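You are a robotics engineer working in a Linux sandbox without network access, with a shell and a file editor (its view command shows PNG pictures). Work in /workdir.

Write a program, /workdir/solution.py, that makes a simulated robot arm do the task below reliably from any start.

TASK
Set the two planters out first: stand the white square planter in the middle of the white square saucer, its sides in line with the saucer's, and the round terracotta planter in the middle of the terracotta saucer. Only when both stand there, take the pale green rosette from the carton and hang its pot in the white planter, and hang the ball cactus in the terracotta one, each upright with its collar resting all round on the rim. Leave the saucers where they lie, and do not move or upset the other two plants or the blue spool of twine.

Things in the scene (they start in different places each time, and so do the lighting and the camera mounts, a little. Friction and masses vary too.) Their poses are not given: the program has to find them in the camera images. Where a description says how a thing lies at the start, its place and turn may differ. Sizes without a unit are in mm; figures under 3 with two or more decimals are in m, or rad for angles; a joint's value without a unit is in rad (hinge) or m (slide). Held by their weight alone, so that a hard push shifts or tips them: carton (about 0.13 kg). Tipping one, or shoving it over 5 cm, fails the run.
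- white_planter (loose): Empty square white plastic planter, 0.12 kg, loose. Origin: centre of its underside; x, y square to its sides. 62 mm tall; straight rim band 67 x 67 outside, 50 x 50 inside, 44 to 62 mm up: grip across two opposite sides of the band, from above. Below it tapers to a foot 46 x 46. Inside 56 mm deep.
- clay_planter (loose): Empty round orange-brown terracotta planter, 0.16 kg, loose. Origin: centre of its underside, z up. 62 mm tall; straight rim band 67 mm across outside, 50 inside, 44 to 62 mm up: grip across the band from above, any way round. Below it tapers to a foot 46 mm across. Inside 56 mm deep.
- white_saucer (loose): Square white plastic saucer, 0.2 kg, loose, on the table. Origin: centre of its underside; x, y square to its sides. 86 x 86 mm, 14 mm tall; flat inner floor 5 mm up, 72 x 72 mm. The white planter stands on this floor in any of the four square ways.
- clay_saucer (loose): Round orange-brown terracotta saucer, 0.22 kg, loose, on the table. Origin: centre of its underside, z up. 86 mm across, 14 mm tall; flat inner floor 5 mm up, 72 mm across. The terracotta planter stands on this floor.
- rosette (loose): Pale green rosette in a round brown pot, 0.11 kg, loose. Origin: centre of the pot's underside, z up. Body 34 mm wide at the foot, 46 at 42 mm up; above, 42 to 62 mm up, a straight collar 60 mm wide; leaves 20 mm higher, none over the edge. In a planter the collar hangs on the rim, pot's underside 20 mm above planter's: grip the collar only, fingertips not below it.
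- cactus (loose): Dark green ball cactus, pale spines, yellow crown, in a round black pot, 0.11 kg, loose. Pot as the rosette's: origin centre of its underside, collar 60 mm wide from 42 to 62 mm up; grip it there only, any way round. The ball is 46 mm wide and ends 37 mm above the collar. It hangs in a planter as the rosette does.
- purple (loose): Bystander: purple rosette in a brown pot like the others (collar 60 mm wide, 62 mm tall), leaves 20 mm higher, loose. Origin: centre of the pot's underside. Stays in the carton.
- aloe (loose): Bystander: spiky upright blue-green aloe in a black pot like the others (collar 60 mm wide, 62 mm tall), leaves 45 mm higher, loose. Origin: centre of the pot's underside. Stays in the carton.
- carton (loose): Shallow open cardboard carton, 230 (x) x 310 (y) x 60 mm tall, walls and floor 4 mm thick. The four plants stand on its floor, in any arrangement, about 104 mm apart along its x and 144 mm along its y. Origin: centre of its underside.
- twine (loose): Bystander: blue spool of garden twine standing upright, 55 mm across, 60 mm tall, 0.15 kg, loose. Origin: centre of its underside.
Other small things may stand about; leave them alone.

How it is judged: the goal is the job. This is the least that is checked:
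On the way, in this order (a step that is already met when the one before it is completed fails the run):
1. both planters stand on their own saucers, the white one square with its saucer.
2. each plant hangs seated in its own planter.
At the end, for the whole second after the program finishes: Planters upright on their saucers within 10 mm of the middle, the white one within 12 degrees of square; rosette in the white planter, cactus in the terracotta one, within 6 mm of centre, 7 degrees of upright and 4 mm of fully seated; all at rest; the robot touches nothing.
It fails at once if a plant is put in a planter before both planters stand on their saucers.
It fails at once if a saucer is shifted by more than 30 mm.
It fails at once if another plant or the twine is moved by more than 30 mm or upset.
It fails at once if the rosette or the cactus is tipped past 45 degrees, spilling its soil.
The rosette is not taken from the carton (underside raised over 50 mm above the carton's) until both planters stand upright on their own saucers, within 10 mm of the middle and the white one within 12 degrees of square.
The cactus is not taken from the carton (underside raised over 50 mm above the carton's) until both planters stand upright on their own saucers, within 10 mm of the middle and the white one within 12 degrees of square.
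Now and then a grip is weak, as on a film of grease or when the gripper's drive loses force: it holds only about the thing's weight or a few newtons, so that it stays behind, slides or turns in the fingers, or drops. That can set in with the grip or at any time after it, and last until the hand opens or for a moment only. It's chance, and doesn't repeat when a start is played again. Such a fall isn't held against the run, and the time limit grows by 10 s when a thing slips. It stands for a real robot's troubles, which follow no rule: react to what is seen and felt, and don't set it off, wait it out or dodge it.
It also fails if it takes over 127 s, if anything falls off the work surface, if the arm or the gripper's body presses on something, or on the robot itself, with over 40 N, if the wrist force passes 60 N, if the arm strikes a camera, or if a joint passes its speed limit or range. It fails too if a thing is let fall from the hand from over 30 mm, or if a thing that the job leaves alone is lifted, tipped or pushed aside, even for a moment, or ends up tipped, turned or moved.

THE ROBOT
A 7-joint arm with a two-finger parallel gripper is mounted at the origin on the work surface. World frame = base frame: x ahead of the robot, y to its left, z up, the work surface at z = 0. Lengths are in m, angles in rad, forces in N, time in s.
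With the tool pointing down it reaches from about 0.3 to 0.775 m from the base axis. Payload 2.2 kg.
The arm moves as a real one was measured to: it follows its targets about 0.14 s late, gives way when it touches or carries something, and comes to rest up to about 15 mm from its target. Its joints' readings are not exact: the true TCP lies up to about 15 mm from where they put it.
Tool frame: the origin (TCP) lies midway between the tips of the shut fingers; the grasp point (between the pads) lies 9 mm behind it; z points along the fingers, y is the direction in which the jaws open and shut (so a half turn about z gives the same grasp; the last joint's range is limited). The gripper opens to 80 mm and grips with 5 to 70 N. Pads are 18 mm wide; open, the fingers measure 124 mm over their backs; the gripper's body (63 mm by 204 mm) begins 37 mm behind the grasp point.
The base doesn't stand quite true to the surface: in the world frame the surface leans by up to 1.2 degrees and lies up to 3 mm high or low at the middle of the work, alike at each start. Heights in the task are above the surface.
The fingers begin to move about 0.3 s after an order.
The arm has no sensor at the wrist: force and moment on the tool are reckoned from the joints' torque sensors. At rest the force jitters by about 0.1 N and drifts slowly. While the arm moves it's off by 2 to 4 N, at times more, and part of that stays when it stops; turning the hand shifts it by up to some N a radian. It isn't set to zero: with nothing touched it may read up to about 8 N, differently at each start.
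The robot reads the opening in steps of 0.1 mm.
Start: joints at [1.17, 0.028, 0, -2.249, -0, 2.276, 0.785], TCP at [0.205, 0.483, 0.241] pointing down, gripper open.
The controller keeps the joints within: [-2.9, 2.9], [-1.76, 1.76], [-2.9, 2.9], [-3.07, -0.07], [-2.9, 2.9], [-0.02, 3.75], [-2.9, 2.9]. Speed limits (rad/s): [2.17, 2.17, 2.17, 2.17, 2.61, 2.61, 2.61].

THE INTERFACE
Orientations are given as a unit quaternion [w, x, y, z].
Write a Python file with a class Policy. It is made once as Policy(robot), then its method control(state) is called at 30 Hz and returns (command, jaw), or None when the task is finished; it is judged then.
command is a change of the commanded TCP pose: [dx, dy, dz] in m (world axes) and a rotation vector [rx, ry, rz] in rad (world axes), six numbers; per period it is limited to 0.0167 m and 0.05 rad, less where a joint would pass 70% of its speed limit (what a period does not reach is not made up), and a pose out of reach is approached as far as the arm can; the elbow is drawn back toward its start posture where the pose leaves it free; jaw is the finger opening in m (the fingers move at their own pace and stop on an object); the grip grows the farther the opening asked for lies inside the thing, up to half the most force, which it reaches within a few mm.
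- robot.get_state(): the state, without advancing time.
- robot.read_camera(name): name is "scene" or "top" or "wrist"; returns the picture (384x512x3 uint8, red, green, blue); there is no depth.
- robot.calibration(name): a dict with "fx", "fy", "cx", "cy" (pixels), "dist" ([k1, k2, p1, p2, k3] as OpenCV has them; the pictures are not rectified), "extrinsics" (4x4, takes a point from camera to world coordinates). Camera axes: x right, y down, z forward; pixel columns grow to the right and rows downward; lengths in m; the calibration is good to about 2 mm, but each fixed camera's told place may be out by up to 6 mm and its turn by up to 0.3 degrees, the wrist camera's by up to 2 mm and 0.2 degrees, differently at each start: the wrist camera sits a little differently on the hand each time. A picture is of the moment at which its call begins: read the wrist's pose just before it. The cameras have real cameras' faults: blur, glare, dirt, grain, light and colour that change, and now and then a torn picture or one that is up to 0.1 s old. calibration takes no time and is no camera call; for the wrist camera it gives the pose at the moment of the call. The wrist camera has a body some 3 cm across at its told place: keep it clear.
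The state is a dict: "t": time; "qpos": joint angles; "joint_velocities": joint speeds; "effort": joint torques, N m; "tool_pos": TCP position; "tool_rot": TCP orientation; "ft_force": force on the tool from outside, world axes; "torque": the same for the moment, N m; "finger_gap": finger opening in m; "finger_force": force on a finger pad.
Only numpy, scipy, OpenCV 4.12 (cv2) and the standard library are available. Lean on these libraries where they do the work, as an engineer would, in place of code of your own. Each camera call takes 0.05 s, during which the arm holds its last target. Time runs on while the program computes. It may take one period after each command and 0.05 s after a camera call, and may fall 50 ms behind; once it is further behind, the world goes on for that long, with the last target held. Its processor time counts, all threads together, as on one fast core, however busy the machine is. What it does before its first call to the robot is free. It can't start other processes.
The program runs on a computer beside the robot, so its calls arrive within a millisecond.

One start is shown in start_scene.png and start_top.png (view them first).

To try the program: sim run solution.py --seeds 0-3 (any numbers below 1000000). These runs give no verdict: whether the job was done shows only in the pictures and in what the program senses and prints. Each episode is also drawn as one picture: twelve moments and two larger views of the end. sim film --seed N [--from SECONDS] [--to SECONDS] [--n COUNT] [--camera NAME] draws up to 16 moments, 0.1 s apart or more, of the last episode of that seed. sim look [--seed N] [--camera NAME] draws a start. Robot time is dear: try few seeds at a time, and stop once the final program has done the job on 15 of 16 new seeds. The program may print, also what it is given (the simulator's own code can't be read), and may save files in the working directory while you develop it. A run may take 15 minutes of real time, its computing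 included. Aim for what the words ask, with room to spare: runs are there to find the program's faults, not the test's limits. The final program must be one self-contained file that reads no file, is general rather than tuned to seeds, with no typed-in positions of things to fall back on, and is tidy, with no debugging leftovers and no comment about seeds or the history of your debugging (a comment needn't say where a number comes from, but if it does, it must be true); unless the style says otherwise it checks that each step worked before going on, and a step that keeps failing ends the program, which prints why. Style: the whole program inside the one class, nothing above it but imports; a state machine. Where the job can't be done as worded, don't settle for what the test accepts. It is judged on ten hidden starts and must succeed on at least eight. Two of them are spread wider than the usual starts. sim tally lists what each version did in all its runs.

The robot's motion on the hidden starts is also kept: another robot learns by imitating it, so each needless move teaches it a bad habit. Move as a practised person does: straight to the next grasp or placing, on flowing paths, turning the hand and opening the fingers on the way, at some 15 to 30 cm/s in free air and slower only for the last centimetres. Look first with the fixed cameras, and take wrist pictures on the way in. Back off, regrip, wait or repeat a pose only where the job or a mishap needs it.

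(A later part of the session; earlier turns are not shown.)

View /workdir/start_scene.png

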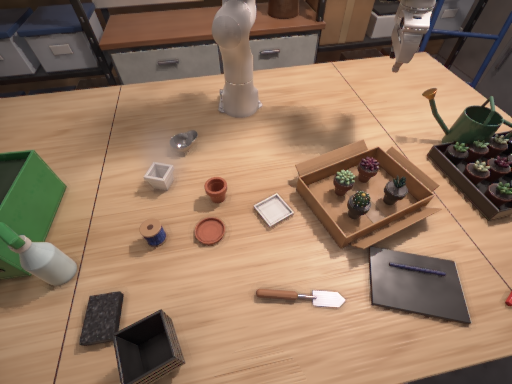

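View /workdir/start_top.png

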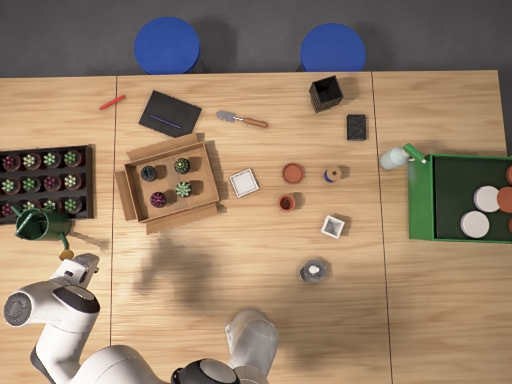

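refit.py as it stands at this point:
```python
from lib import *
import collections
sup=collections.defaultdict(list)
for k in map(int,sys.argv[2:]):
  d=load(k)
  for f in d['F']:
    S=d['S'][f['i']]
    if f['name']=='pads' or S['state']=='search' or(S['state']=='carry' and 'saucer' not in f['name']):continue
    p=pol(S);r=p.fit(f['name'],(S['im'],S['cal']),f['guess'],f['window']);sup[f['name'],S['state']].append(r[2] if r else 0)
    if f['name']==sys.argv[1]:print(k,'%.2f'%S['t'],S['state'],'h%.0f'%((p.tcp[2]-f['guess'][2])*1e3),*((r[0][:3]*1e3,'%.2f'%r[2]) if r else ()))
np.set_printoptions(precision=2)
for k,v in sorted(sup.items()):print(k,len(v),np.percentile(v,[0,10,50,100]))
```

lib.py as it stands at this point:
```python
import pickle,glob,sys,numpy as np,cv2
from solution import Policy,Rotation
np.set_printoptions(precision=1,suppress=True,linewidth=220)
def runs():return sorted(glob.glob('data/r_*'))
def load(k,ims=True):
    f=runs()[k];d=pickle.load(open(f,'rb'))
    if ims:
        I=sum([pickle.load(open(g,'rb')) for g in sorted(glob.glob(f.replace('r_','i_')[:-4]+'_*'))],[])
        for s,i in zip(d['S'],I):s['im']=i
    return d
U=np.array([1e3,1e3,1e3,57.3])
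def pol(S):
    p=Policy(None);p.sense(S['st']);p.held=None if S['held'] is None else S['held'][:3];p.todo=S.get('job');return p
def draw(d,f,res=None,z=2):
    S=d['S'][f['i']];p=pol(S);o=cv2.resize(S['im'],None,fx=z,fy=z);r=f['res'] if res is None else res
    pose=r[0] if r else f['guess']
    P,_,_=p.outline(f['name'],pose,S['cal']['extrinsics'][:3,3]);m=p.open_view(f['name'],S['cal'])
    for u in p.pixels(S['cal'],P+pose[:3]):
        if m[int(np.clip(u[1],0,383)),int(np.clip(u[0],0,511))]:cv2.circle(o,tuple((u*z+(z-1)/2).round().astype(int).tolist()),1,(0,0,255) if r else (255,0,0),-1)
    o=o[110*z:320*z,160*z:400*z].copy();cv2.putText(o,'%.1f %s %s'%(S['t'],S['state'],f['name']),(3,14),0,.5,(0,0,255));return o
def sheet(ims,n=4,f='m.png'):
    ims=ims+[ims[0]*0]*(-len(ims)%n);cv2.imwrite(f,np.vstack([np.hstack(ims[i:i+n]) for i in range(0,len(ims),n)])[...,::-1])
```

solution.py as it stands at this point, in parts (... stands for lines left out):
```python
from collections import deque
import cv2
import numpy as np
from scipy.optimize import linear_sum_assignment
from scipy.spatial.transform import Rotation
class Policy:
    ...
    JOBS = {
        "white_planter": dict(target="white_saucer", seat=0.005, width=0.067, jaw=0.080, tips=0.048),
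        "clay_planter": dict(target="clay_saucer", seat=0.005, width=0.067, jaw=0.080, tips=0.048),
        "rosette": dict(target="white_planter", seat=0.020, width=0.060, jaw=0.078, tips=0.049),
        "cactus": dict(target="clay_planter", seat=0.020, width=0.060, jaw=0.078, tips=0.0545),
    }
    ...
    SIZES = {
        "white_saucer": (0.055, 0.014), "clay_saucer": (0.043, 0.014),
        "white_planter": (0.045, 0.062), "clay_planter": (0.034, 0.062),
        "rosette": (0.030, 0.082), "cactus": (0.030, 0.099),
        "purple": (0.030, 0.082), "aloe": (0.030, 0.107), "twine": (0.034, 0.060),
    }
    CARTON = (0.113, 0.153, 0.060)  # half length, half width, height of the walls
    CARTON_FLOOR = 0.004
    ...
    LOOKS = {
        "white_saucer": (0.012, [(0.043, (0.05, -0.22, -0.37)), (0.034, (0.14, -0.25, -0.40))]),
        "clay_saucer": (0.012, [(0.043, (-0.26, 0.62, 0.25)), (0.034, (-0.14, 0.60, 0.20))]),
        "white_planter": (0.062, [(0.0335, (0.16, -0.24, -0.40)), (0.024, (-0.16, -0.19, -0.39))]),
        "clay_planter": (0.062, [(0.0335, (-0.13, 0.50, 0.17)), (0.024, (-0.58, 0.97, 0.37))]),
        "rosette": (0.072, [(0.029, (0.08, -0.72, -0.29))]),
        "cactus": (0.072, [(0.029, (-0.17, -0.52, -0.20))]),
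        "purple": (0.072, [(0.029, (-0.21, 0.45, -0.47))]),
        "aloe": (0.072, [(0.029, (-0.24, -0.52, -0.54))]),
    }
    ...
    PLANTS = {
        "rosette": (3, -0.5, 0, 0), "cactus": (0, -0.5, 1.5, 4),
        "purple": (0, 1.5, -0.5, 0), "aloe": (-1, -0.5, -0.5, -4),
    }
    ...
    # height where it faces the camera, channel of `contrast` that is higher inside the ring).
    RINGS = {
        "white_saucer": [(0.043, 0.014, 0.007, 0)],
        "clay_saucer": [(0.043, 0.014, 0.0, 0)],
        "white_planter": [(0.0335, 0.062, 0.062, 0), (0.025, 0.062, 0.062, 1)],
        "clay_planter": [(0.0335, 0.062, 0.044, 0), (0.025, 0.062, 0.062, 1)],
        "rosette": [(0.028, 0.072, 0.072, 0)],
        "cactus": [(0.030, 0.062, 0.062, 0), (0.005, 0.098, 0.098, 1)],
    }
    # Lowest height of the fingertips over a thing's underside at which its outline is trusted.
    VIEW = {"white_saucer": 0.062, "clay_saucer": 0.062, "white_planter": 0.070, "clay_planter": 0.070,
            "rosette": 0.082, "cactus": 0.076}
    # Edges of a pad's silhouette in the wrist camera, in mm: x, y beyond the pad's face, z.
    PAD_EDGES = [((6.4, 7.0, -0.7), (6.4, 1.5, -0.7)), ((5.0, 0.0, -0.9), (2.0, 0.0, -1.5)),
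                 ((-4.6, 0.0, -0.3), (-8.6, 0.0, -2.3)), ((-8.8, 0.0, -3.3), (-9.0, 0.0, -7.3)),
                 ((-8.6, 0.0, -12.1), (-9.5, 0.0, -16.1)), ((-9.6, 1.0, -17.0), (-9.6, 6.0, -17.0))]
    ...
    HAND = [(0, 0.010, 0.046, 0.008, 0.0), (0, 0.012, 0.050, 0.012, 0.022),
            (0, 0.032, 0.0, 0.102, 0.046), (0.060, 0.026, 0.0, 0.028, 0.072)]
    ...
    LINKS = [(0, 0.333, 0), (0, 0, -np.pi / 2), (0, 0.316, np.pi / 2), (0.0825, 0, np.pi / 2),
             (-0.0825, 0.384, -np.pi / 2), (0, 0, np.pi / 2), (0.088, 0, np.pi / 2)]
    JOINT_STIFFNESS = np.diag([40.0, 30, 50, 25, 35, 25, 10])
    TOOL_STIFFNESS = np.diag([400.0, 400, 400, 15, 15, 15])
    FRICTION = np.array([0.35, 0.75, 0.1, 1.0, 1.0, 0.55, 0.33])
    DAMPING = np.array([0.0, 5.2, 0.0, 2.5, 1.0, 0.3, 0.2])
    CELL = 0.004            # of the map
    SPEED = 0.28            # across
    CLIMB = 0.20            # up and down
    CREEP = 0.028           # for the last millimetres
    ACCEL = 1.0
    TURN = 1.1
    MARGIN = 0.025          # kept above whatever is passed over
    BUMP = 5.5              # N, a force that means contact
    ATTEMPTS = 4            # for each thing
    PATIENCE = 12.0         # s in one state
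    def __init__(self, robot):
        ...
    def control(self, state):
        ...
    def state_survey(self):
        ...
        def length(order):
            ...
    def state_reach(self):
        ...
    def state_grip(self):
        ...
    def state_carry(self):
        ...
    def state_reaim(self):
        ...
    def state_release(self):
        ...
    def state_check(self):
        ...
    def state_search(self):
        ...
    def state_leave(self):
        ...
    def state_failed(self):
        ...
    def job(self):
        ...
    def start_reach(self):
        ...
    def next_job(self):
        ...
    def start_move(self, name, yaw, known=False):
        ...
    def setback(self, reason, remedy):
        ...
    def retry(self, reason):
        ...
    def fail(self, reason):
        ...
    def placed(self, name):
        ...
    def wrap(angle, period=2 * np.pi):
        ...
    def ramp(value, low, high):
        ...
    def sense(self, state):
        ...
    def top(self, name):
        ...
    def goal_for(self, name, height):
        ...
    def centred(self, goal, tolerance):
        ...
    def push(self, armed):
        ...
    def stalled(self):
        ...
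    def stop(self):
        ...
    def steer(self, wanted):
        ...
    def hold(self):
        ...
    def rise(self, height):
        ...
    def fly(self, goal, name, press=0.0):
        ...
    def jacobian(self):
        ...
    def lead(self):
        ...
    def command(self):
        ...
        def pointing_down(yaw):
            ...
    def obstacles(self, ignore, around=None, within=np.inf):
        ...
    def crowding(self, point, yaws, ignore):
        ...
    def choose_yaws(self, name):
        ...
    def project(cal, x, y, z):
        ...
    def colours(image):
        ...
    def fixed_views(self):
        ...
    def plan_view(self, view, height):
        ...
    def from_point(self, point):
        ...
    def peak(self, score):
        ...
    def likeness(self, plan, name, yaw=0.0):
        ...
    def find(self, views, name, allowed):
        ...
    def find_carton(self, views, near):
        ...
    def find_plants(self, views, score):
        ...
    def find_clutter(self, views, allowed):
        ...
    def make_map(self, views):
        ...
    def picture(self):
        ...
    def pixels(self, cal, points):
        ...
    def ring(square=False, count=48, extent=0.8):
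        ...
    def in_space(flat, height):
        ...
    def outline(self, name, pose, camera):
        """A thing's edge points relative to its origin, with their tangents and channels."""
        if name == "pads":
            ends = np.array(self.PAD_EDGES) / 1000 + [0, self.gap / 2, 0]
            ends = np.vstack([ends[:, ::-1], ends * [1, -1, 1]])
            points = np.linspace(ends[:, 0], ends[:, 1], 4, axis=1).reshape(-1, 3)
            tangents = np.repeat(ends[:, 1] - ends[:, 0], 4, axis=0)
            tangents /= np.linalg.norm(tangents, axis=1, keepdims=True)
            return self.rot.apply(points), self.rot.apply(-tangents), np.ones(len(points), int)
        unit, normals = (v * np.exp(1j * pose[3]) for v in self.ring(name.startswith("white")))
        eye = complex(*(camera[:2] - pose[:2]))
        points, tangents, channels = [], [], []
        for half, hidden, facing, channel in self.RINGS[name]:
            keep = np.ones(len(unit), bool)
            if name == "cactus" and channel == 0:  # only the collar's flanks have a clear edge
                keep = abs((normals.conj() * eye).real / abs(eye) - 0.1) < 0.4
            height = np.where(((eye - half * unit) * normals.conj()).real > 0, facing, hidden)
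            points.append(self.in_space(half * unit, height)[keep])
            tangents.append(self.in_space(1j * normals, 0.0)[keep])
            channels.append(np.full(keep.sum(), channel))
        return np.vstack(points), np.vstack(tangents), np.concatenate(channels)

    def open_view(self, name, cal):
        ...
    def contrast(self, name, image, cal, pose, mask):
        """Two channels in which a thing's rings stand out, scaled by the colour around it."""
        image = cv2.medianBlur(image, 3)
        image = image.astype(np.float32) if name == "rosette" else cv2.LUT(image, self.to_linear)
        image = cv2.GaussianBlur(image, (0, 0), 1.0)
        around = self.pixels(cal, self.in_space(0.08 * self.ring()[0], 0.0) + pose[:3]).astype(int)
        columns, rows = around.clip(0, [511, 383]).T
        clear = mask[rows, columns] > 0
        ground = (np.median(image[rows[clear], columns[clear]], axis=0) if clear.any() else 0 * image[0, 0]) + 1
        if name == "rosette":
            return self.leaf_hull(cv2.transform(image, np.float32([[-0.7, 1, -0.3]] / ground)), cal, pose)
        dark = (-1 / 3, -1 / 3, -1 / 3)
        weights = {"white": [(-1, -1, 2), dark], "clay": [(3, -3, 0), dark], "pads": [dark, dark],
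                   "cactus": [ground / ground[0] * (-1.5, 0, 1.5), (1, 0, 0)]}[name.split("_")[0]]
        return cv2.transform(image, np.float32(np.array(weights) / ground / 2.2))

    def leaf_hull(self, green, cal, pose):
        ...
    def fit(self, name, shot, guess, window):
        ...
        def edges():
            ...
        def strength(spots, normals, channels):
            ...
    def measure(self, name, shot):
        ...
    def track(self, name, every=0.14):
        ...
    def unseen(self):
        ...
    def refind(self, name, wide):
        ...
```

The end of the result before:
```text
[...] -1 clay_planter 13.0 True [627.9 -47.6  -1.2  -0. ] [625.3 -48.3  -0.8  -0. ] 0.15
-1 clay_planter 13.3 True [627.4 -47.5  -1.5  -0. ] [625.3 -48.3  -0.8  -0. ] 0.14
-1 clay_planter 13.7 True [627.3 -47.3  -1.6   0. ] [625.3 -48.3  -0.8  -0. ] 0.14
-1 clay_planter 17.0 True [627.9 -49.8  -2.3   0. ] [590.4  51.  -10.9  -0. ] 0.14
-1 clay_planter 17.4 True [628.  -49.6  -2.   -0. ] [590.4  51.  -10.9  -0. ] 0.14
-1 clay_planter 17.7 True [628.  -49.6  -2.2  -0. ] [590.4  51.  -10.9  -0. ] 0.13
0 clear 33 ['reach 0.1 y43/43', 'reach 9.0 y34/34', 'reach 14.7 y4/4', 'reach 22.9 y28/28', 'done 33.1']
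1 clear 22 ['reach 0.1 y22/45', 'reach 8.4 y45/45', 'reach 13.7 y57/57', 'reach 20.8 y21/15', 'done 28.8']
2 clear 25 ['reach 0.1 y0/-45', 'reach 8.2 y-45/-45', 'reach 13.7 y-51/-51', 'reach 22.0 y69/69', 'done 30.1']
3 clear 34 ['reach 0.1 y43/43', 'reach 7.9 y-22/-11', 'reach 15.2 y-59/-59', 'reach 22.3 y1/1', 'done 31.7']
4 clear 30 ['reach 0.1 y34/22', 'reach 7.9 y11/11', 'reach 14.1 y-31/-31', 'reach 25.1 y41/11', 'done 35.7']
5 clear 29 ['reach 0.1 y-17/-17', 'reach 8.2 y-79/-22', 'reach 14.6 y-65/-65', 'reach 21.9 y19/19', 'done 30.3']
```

```bash
cd /workdir; python3 - <<'E'
exec(open('ed.py').read())
rep('''        return cv2.transform(image, np.float32(np.array(weights) / ground / 2.2))
''','''        field = cv2.transform(image, np.float32(np.array(weights) / ground / 2.2))
        if name == "cactus":  # wipes out the pale spines
            field[..., 0] = cv2.morphologyEx(field[..., 0], cv2.MORPH_CLOSE, np.ones((9, 9)))
        return field
''')
rep('''            height = np.where(((eye''','''            if name == "cactus" and channel == 1:  # the crown is a ball, whose outline faces the camera
                sight = camera - pose[:3] - [0, 0, hidden]
                facing_eye = Rotation.align_vectors(sight, [0, 0, 1])[0]
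                points.append(facing_eye.apply(self.in_space(half * unit[::2], 0.0)) + [0, 0, hidden])
                tangents.append(facing_eye.apply(self.in_space(1j * normals[::2], 0.0)))
                channels.append(np.full(len(unit[::2]), channel))
                continue
            height = np.where(((eye''')
rep("(0.005, 0.098, 0.098, 1)","(0.0042, 0.099, 0.099, 1)")
save()
E
python3 refit.py cactus 0 1 -3 -2 | grep -v "^('[crw][lohe][^c]"; cat > sh2.py <<'E'
from lib import *
ims=[]
for a in sys.argv[1:]:
    k,n,t=a.split('@');d=load(int(k));f=min([f for f in d['F'] if f['name'].startswith(n)],key=lambda f:abs(d['S'][f['i']]['t']-float(t)));S=d['S'][f['i']]
    r=pol(S).fit(f['name'],(S['im'],S['cal']),f['guess'],f['window']);f['res']=r;ims.append(draw(d,f,z=4)[120:720,230:710])
sheet(ims)
E
python3 sh2.py 0@cac@34.5 0@cac@35.2 1@cac@37 1@cac@37.5 -3@cac@26.1 -3@cac@26.7 -2@cac@29 -2@cac@29.4
```

View /workdir/m.png

```text
0 34.00 reach h145 [425.2 226.2   3.9] 0.65
0 34.15 reach h134 [428.6 225.7   3.5] 0.76
0 34.30 reach h132 [428.8 226.    3.5] 0.73
0 34.45 reach h128 [425.4 225.2   4.7] 0.68
0 34.60 reach h117 [428.7 226.3   3.6] 0.72
0 34.75 reach h105 [428.5 226.6   3. ] 0.75
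0 34.90 reach h99 [427.9 226.4   1.9] 0.73
0 35.05 reach h97 [428.9 226.8   3.5] 0.76
0 35.20 reach h90 [427.8 226.4   1.8] 0.73
0 35.35 reach h78 [427.7 226.1   1.3] 0.78
0 35.50 reach h67 [427.7 226.    2.9] 0.54
0 35.65 reach h60
0 37.92 reach h143 [429.2 227.5   3.2] 0.72
0 38.07 reach h143 [429.  227.5   2.9] 0.72
0 38.22 reach h135 [429.  227.5   3. ] 0.72
0 38.37 reach h117 [428.4 227.5   2. ] 0.67
0 38.52 reach h95 [428.3 227.8   1.9] 0.69
0 38.67 reach h77 [428.4 227.7   1.7] 0.81
0 38.82 reach h70 [428.  227.3   3.2] 0.73
0 38.97 reach h68 [428.4 227.6   2.9] 0.70
0 39.12 reach h65
0 39.27 reach h61
0 45.03 check h80
0 45.15 check h78
1 36.72 reach h151 [525.  334.4  -2.7] 0.81
1 36.87 reach h142 [526.8 332.6   5.2] 0.89
1 37.02 reach h133 [526.7 332.7   4.2] 1.00
1 37.17 reach h123 [526.6 332.3   4.6] 1.00
1 37.32 reach h109 [526.8 332.5   5.1] 0.89
1 37.47 reach h92 [526.7 332.4   4.4] 1.00
1 37.62 reach h78 [526.7 332.2   4.5] 0.81
1 37.77 reach h69 [526.7 333.    4.5] 0.68
1 37.92 reach h65
1 38.07 reach h63
1 38.22 reach h61
1 38.37 reach h59
1 42.70 check h68
1 42.82 check h69
1 42.93 check h70
1 43.05 check h76
1 43.17 check h91 [580.5  83.2  42.9] 0.50
1 43.28 check h111 [580.2  83.2  63.3] 1.00
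1 43.40 check h130 [580.2  83.2  63.4] 1.00
1 43.52 check h142 [580.2  83.2  63.9] 1.00
1 43.63 check h146 [580.3  83.3  64.2] 1.00
1 43.75 check h142 [580.3  83.4  64.2] 1.00
1 43.87 check h137 [580.4  83.8  64.9] 1.00
1 44.10 reach h179
1 44.25 reach h166
1 44.40 reach h145
1 44.55 reach h114
1 44.70 reach h93
1 44.85 reach h96
1 45.00 reach h102
1 45.15 reach h104 [580.7  83.9  64.9] 0.97
1 45.30 reach h104 [580.7  83.9  64.9] 1.00
1 45.45 reach h103 [580.7  83.8  64.8] 1.00
1 45.60 reach h97 [580.8  83.7  64.9] 1.00
1 45.75 reach h85 [580.7  84.   62.5] 0.70
1 45.90 reach h72
1 46.05 reach h68
1 46.20 reach h60
1 46.35 reach h61
1 46.50 reach h78
1 46.65 reach h102
1 46.80 reach h116
1 46.95 reach h118
1 47.10 reach h117
1 47.25 reach h116
1 47.40 reach h116
1 47.55 reach h116
1 47.70 reach h116
1 47.85 reach h117
1 48.00 reach h118
1 48.15 reach h118
1 48.30 reach h118
1 48.45 reach h118
1 49.55 reach h156
1 49.70 reach h138 [709.7 112.   17.2] 0.44
1 49.85 reach h124
1 50.00 reach h116
1 50.15 reach h116
1 50.30 reach h119
1 50.45 reach h122
1 50.60 reach h122
1 50.75 reach h122
1 50.90 reach h121
1 51.05 reach h120
1 51.20 reach h119
1 51.35 reach h118
1 51.50 reach h117
1 51.65 reach h117
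1 51.80 reach h117
1 51.95 reach h117
1 52.10 reach h117
1 52.25 reach h117
1 52.40 reach h117
-3 25.49 reach h166 [486.9 474.1   2.4] 0.76
-3 25.64 reach h157 [488.5 474.1   7.5] 0.86
-3 25.79 reach h153 [488.5 474.3   6.9] 0.84
-3 25.94 reach h147 [488.7 468.8  -5.2] 0.83
-3 26.09 reach h139 [488.5 470.7  -1.1] 0.84
-3 26.24 reach h136 [489.4 467.8  -4.6] 0.73
-3 26.39 reach h134 [488.8 468.9  -3.3] 0.81
-3 26.54 reach h124 [488.7 468.3  -2.9] 0.69
-3 26.69 reach h100 [488.7 474.2   5.1] 0.76
-3 33.58 check h78 [ 359.1 -301.8   19.5] 0.78
-3 33.69 check h94 [ 358.9 -300.8   21.3] 0.76
-3 33.81 check h109 [ 358.7 -301.    21.6] 0.76
-2 28.59 reach h166 [436.4 349.8   3.4] 0.65
-2 28.74 reach h157 [437.1 350.    4.9] 0.73
-2 28.89 reach h148 [436.8 350.3   4.4] 0.73
-2 29.07 reach h138 [437.2 350.9   4.9] 0.70
-2 29.23 reach h116 [437.  351.1   4.7] 0.76
-2 29.38 reach h89 [436.6 351.1   3.9] 0.69
-2 36.52 check h78 [ 505.4 -477.5   21.1] 0.67
-2 36.64 check h95 [ 505.1 -477.5   21.4] 0.67
-2 36.76 check h111 [ 504.8 -477.4   21.5] 0.67
('cactus', 'check') 19 [0.   0.   0.67 1.  ]
('cactus', 'reach') 99 [0. 0. 0. 1.]
```

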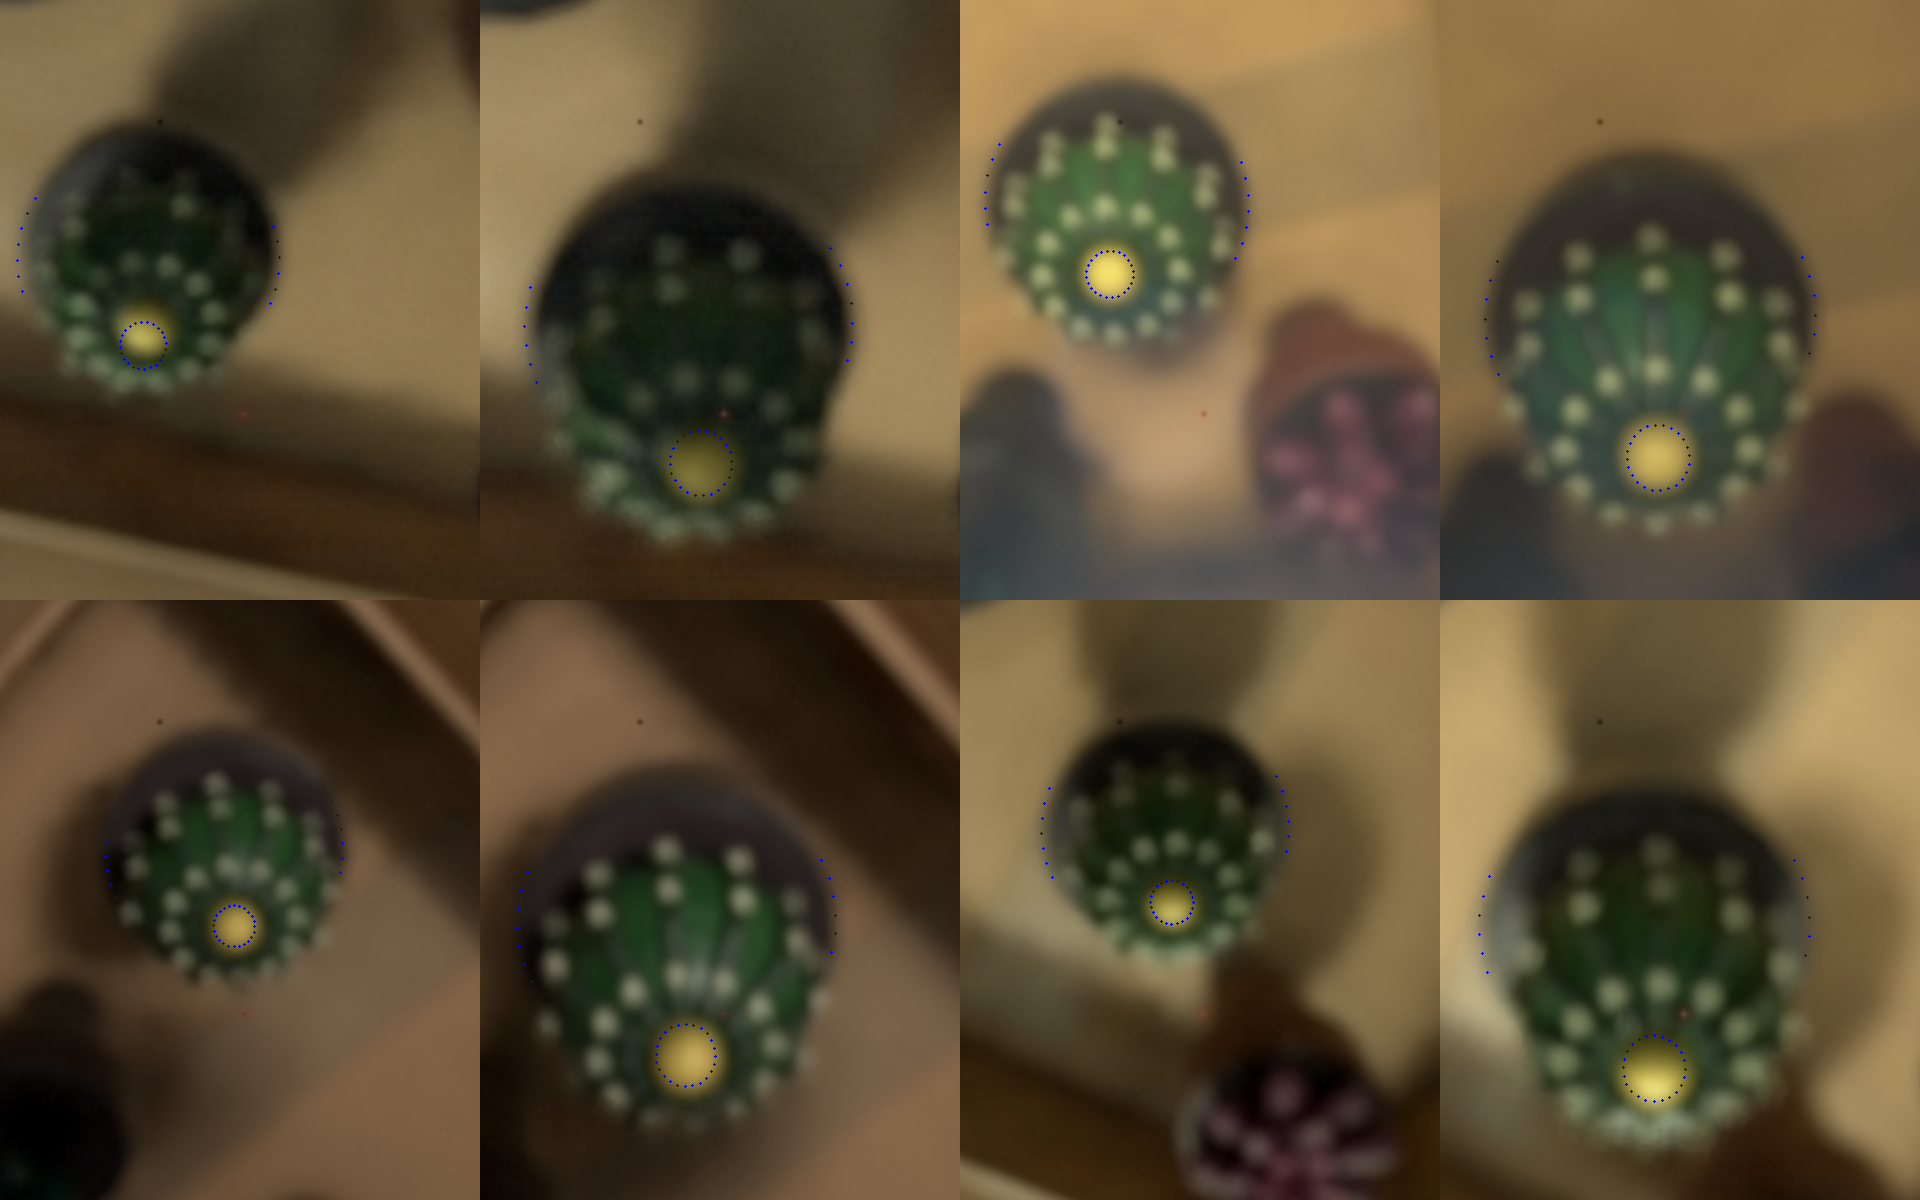

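```bash
cd /workdir; python3 - <<'E'
exec(open('ed.py').read())
between('''        if name == "cactus":  # wipes''',"        return field\n",'''        if name == "cactus":  # wipes out the pale spines, and evens out the shading of the crown
            field[..., 0] = cv2.morphologyEx(field[..., 0], cv2.MORPH_CLOSE, np.ones((9, 9)))
            field[..., 1] = (field[..., 1] + 0.01) ** 0.3
''')
rep("(0.0042, 0.099","(0.0048, 0.099")
save()
E
cat > sp.py <<'E'
from lib import *
for k,t0,t1 in((0,34,35.4),(0,37.7,38.7),(1,36.7,37.7),(1,43.2,43.8),(-3,25,27),(-3,33,35),(-2,28,30),(-2,36,38)):
  d=load(k);rows=[];A=[];B=[]
  for f in d['F']:
    S=d['S'][f['i']]
    if f['name']!='cactus' or not t0<S['t']<t1:continue
    p=pol(S);cal=S['cal'];r=p.fit('cactus',(S['im'],cal),f['guess']+[0,0,.015*(k==1 and t0>40),0],.014 if t0>40 else f['window'])
    if not r:continue
    eye=cal['extrinsics'][:3,3];cr=r[0][:3]+[0,0,.099];ray=(eye-cr)/(eye-cr)[2]
    u=ray/np.linalg.norm(ray);M=np.eye(3)-np.outer(u,u);A.append(M);B.append(M@eye)
    g=cv2.log(cv2.medianBlur(S['im'],3)[...,0].astype('f')+10);g=np.maximum(cv2.GaussianBlur(g,(0,0),1)-cv2.GaussianBlur(g,(0,0),3),0)
    un=p.ring(count=96)[0];un=un[(un.conj()*complex(*ray[:2])).real>-.35*np.hypot(*ray[:2])];dz=np.arange(-.02,.0201,.0005);row=[r[0][2],r[2]/1e3]
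    for drop in(.0015,.003,.0045):
        P=cr+dz[:,None,None]*ray+p.in_space(.0126*un,-drop);sc=(cv2.remap(g,p.pixels(cal,P).astype('f'),None,1)**2).mean(1);row.append(r[0][2]+dz[sc.argmax()])
    rows.append(row+[p.tcp[2]])
  X=np.linalg.lstsq(np.vstack(A[len(A)>4:]),np.hstack(B[len(A)>4:]),rcond=None)[0];print(k,'tri %.1f'%(X[2]*1e3-99));print(np.array(rows).T*1e3)
E
python3 sp.py
```

```text
0 tri -0.7
[[  3.6   3.9   2.8   3.1   2.9   1.8   3.1   2.1   1.7]
 [  0.9   0.9   1.    0.9   0.9   1.    0.9   0.8   0.8]
 [  3.1   2.9   4.8   3.6   4.9   2.8   1.1   1.6  -0.3]
 [ -0.4   0.4   1.3   1.1   1.9  -0.2  -1.4  -1.4  -2.8]
 [ -5.9  -2.6  -0.7  -1.4  -1.1  -3.7  -4.9  -6.9  -9.8]
 [141.1 136.8 132.1 120.4 108.8 102.8 100.3  93.2  81.5]]
0 tri 1.2
[[  2.7   3.2   2.6   2.2   2.2   2.2   2.4]
 [  0.9   1.    1.    0.9   0.9   0.8   0.9]
 [  3.7   5.2   4.1   4.2   4.2   1.7   3.4]
 [ -0.3   1.2   2.1   1.2   1.2  -1.3  -0.6]
 [ -2.3  -2.3  -2.4  -2.3  -1.8  -5.3  -3.1]
 [141.3 146.4 145.8 138.4 120.2  97.8  80.5]]
1 tri 4.3
[[  2.9   4.8   5.2   4.5   4.6   4.1   3.8]
 [  0.8   0.9   1.    1.    1.    1.    0.9]
 [  3.4   2.8   3.2   3.    2.6   3.1   3.3]
 [  3.4   1.8   0.2   0.5   0.1   0.1   0.3]
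 [  2.4   1.3  -0.8  -1.   -2.9  -2.9  -4.2]
 [154.6 143.2 134.2 125.7 111.9  95.6  81.6]]
1 tri 61.8
[[ 63.8  64.5  64.9  65.1  65.7]
 [  1.    1.    1.    1.    1. ]
 [ 62.3  63.   61.9  62.6  62.7]
 [ 58.3  60.5  59.4  59.6  59.7]
 [ 52.3  56.5  54.9  54.6  57.2]
 [159.2 178.  190.2 194.5 193.7]]
-3 tri 6.2
[[  6.3   7.4   7.4   5.2   4.6   2.5   3.9   2.7   4.6]
 [  1.    1.    1.    0.9   0.9   0.9   0.9   0.8   0.9]
 [  3.8   3.4   3.4   6.2   4.6   6.5   5.4   5.7   6.1]
 [  1.8   1.4   2.9   3.7   3.6   3.5   3.4   3.2   3.6]
 [ -0.7  -0.6  -0.1   1.2   1.6   0.5   0.9   0.7  -0.4]
 [170.5 163.2 157.5 150.8 143.5 139.1 137.3 126.1 100.8]]
-3 tri 18.0
[[ 19.2  20.1  20.2]
 [  0.8   1.    1. ]
 [ 18.2  17.1  18.2]
 [ 15.7  16.1  15.7]
 [ 12.2  12.6  14.2]
 [ 95.8 113.3 129.2]]
-2 tri 1.2
[[  5.8   5.3   5.2   5.1   4.9   4.1]
 [  0.9   1.    0.9   0.9   0.8   0.8]
 [  5.3   8.8   7.2   6.6   3.4   2.6]
 [  0.8   4.8   3.7   2.6  -0.6  -0.9]
 [ -3.2   1.8   0.7  -1.4  -5.1  -4.4]
 [170.  159.7 152.1 142.1 119.8  92.9]]
-2 tri 17.6
[[ 21.   21.3  21.5]
 [  0.6   0.7   0.7]
 [ 15.   14.3  17.5]
 [ 11.5  10.3  12. ]
 [  6.5   6.3   7.5]
 [ 99.2 116.7 132.1]]
```

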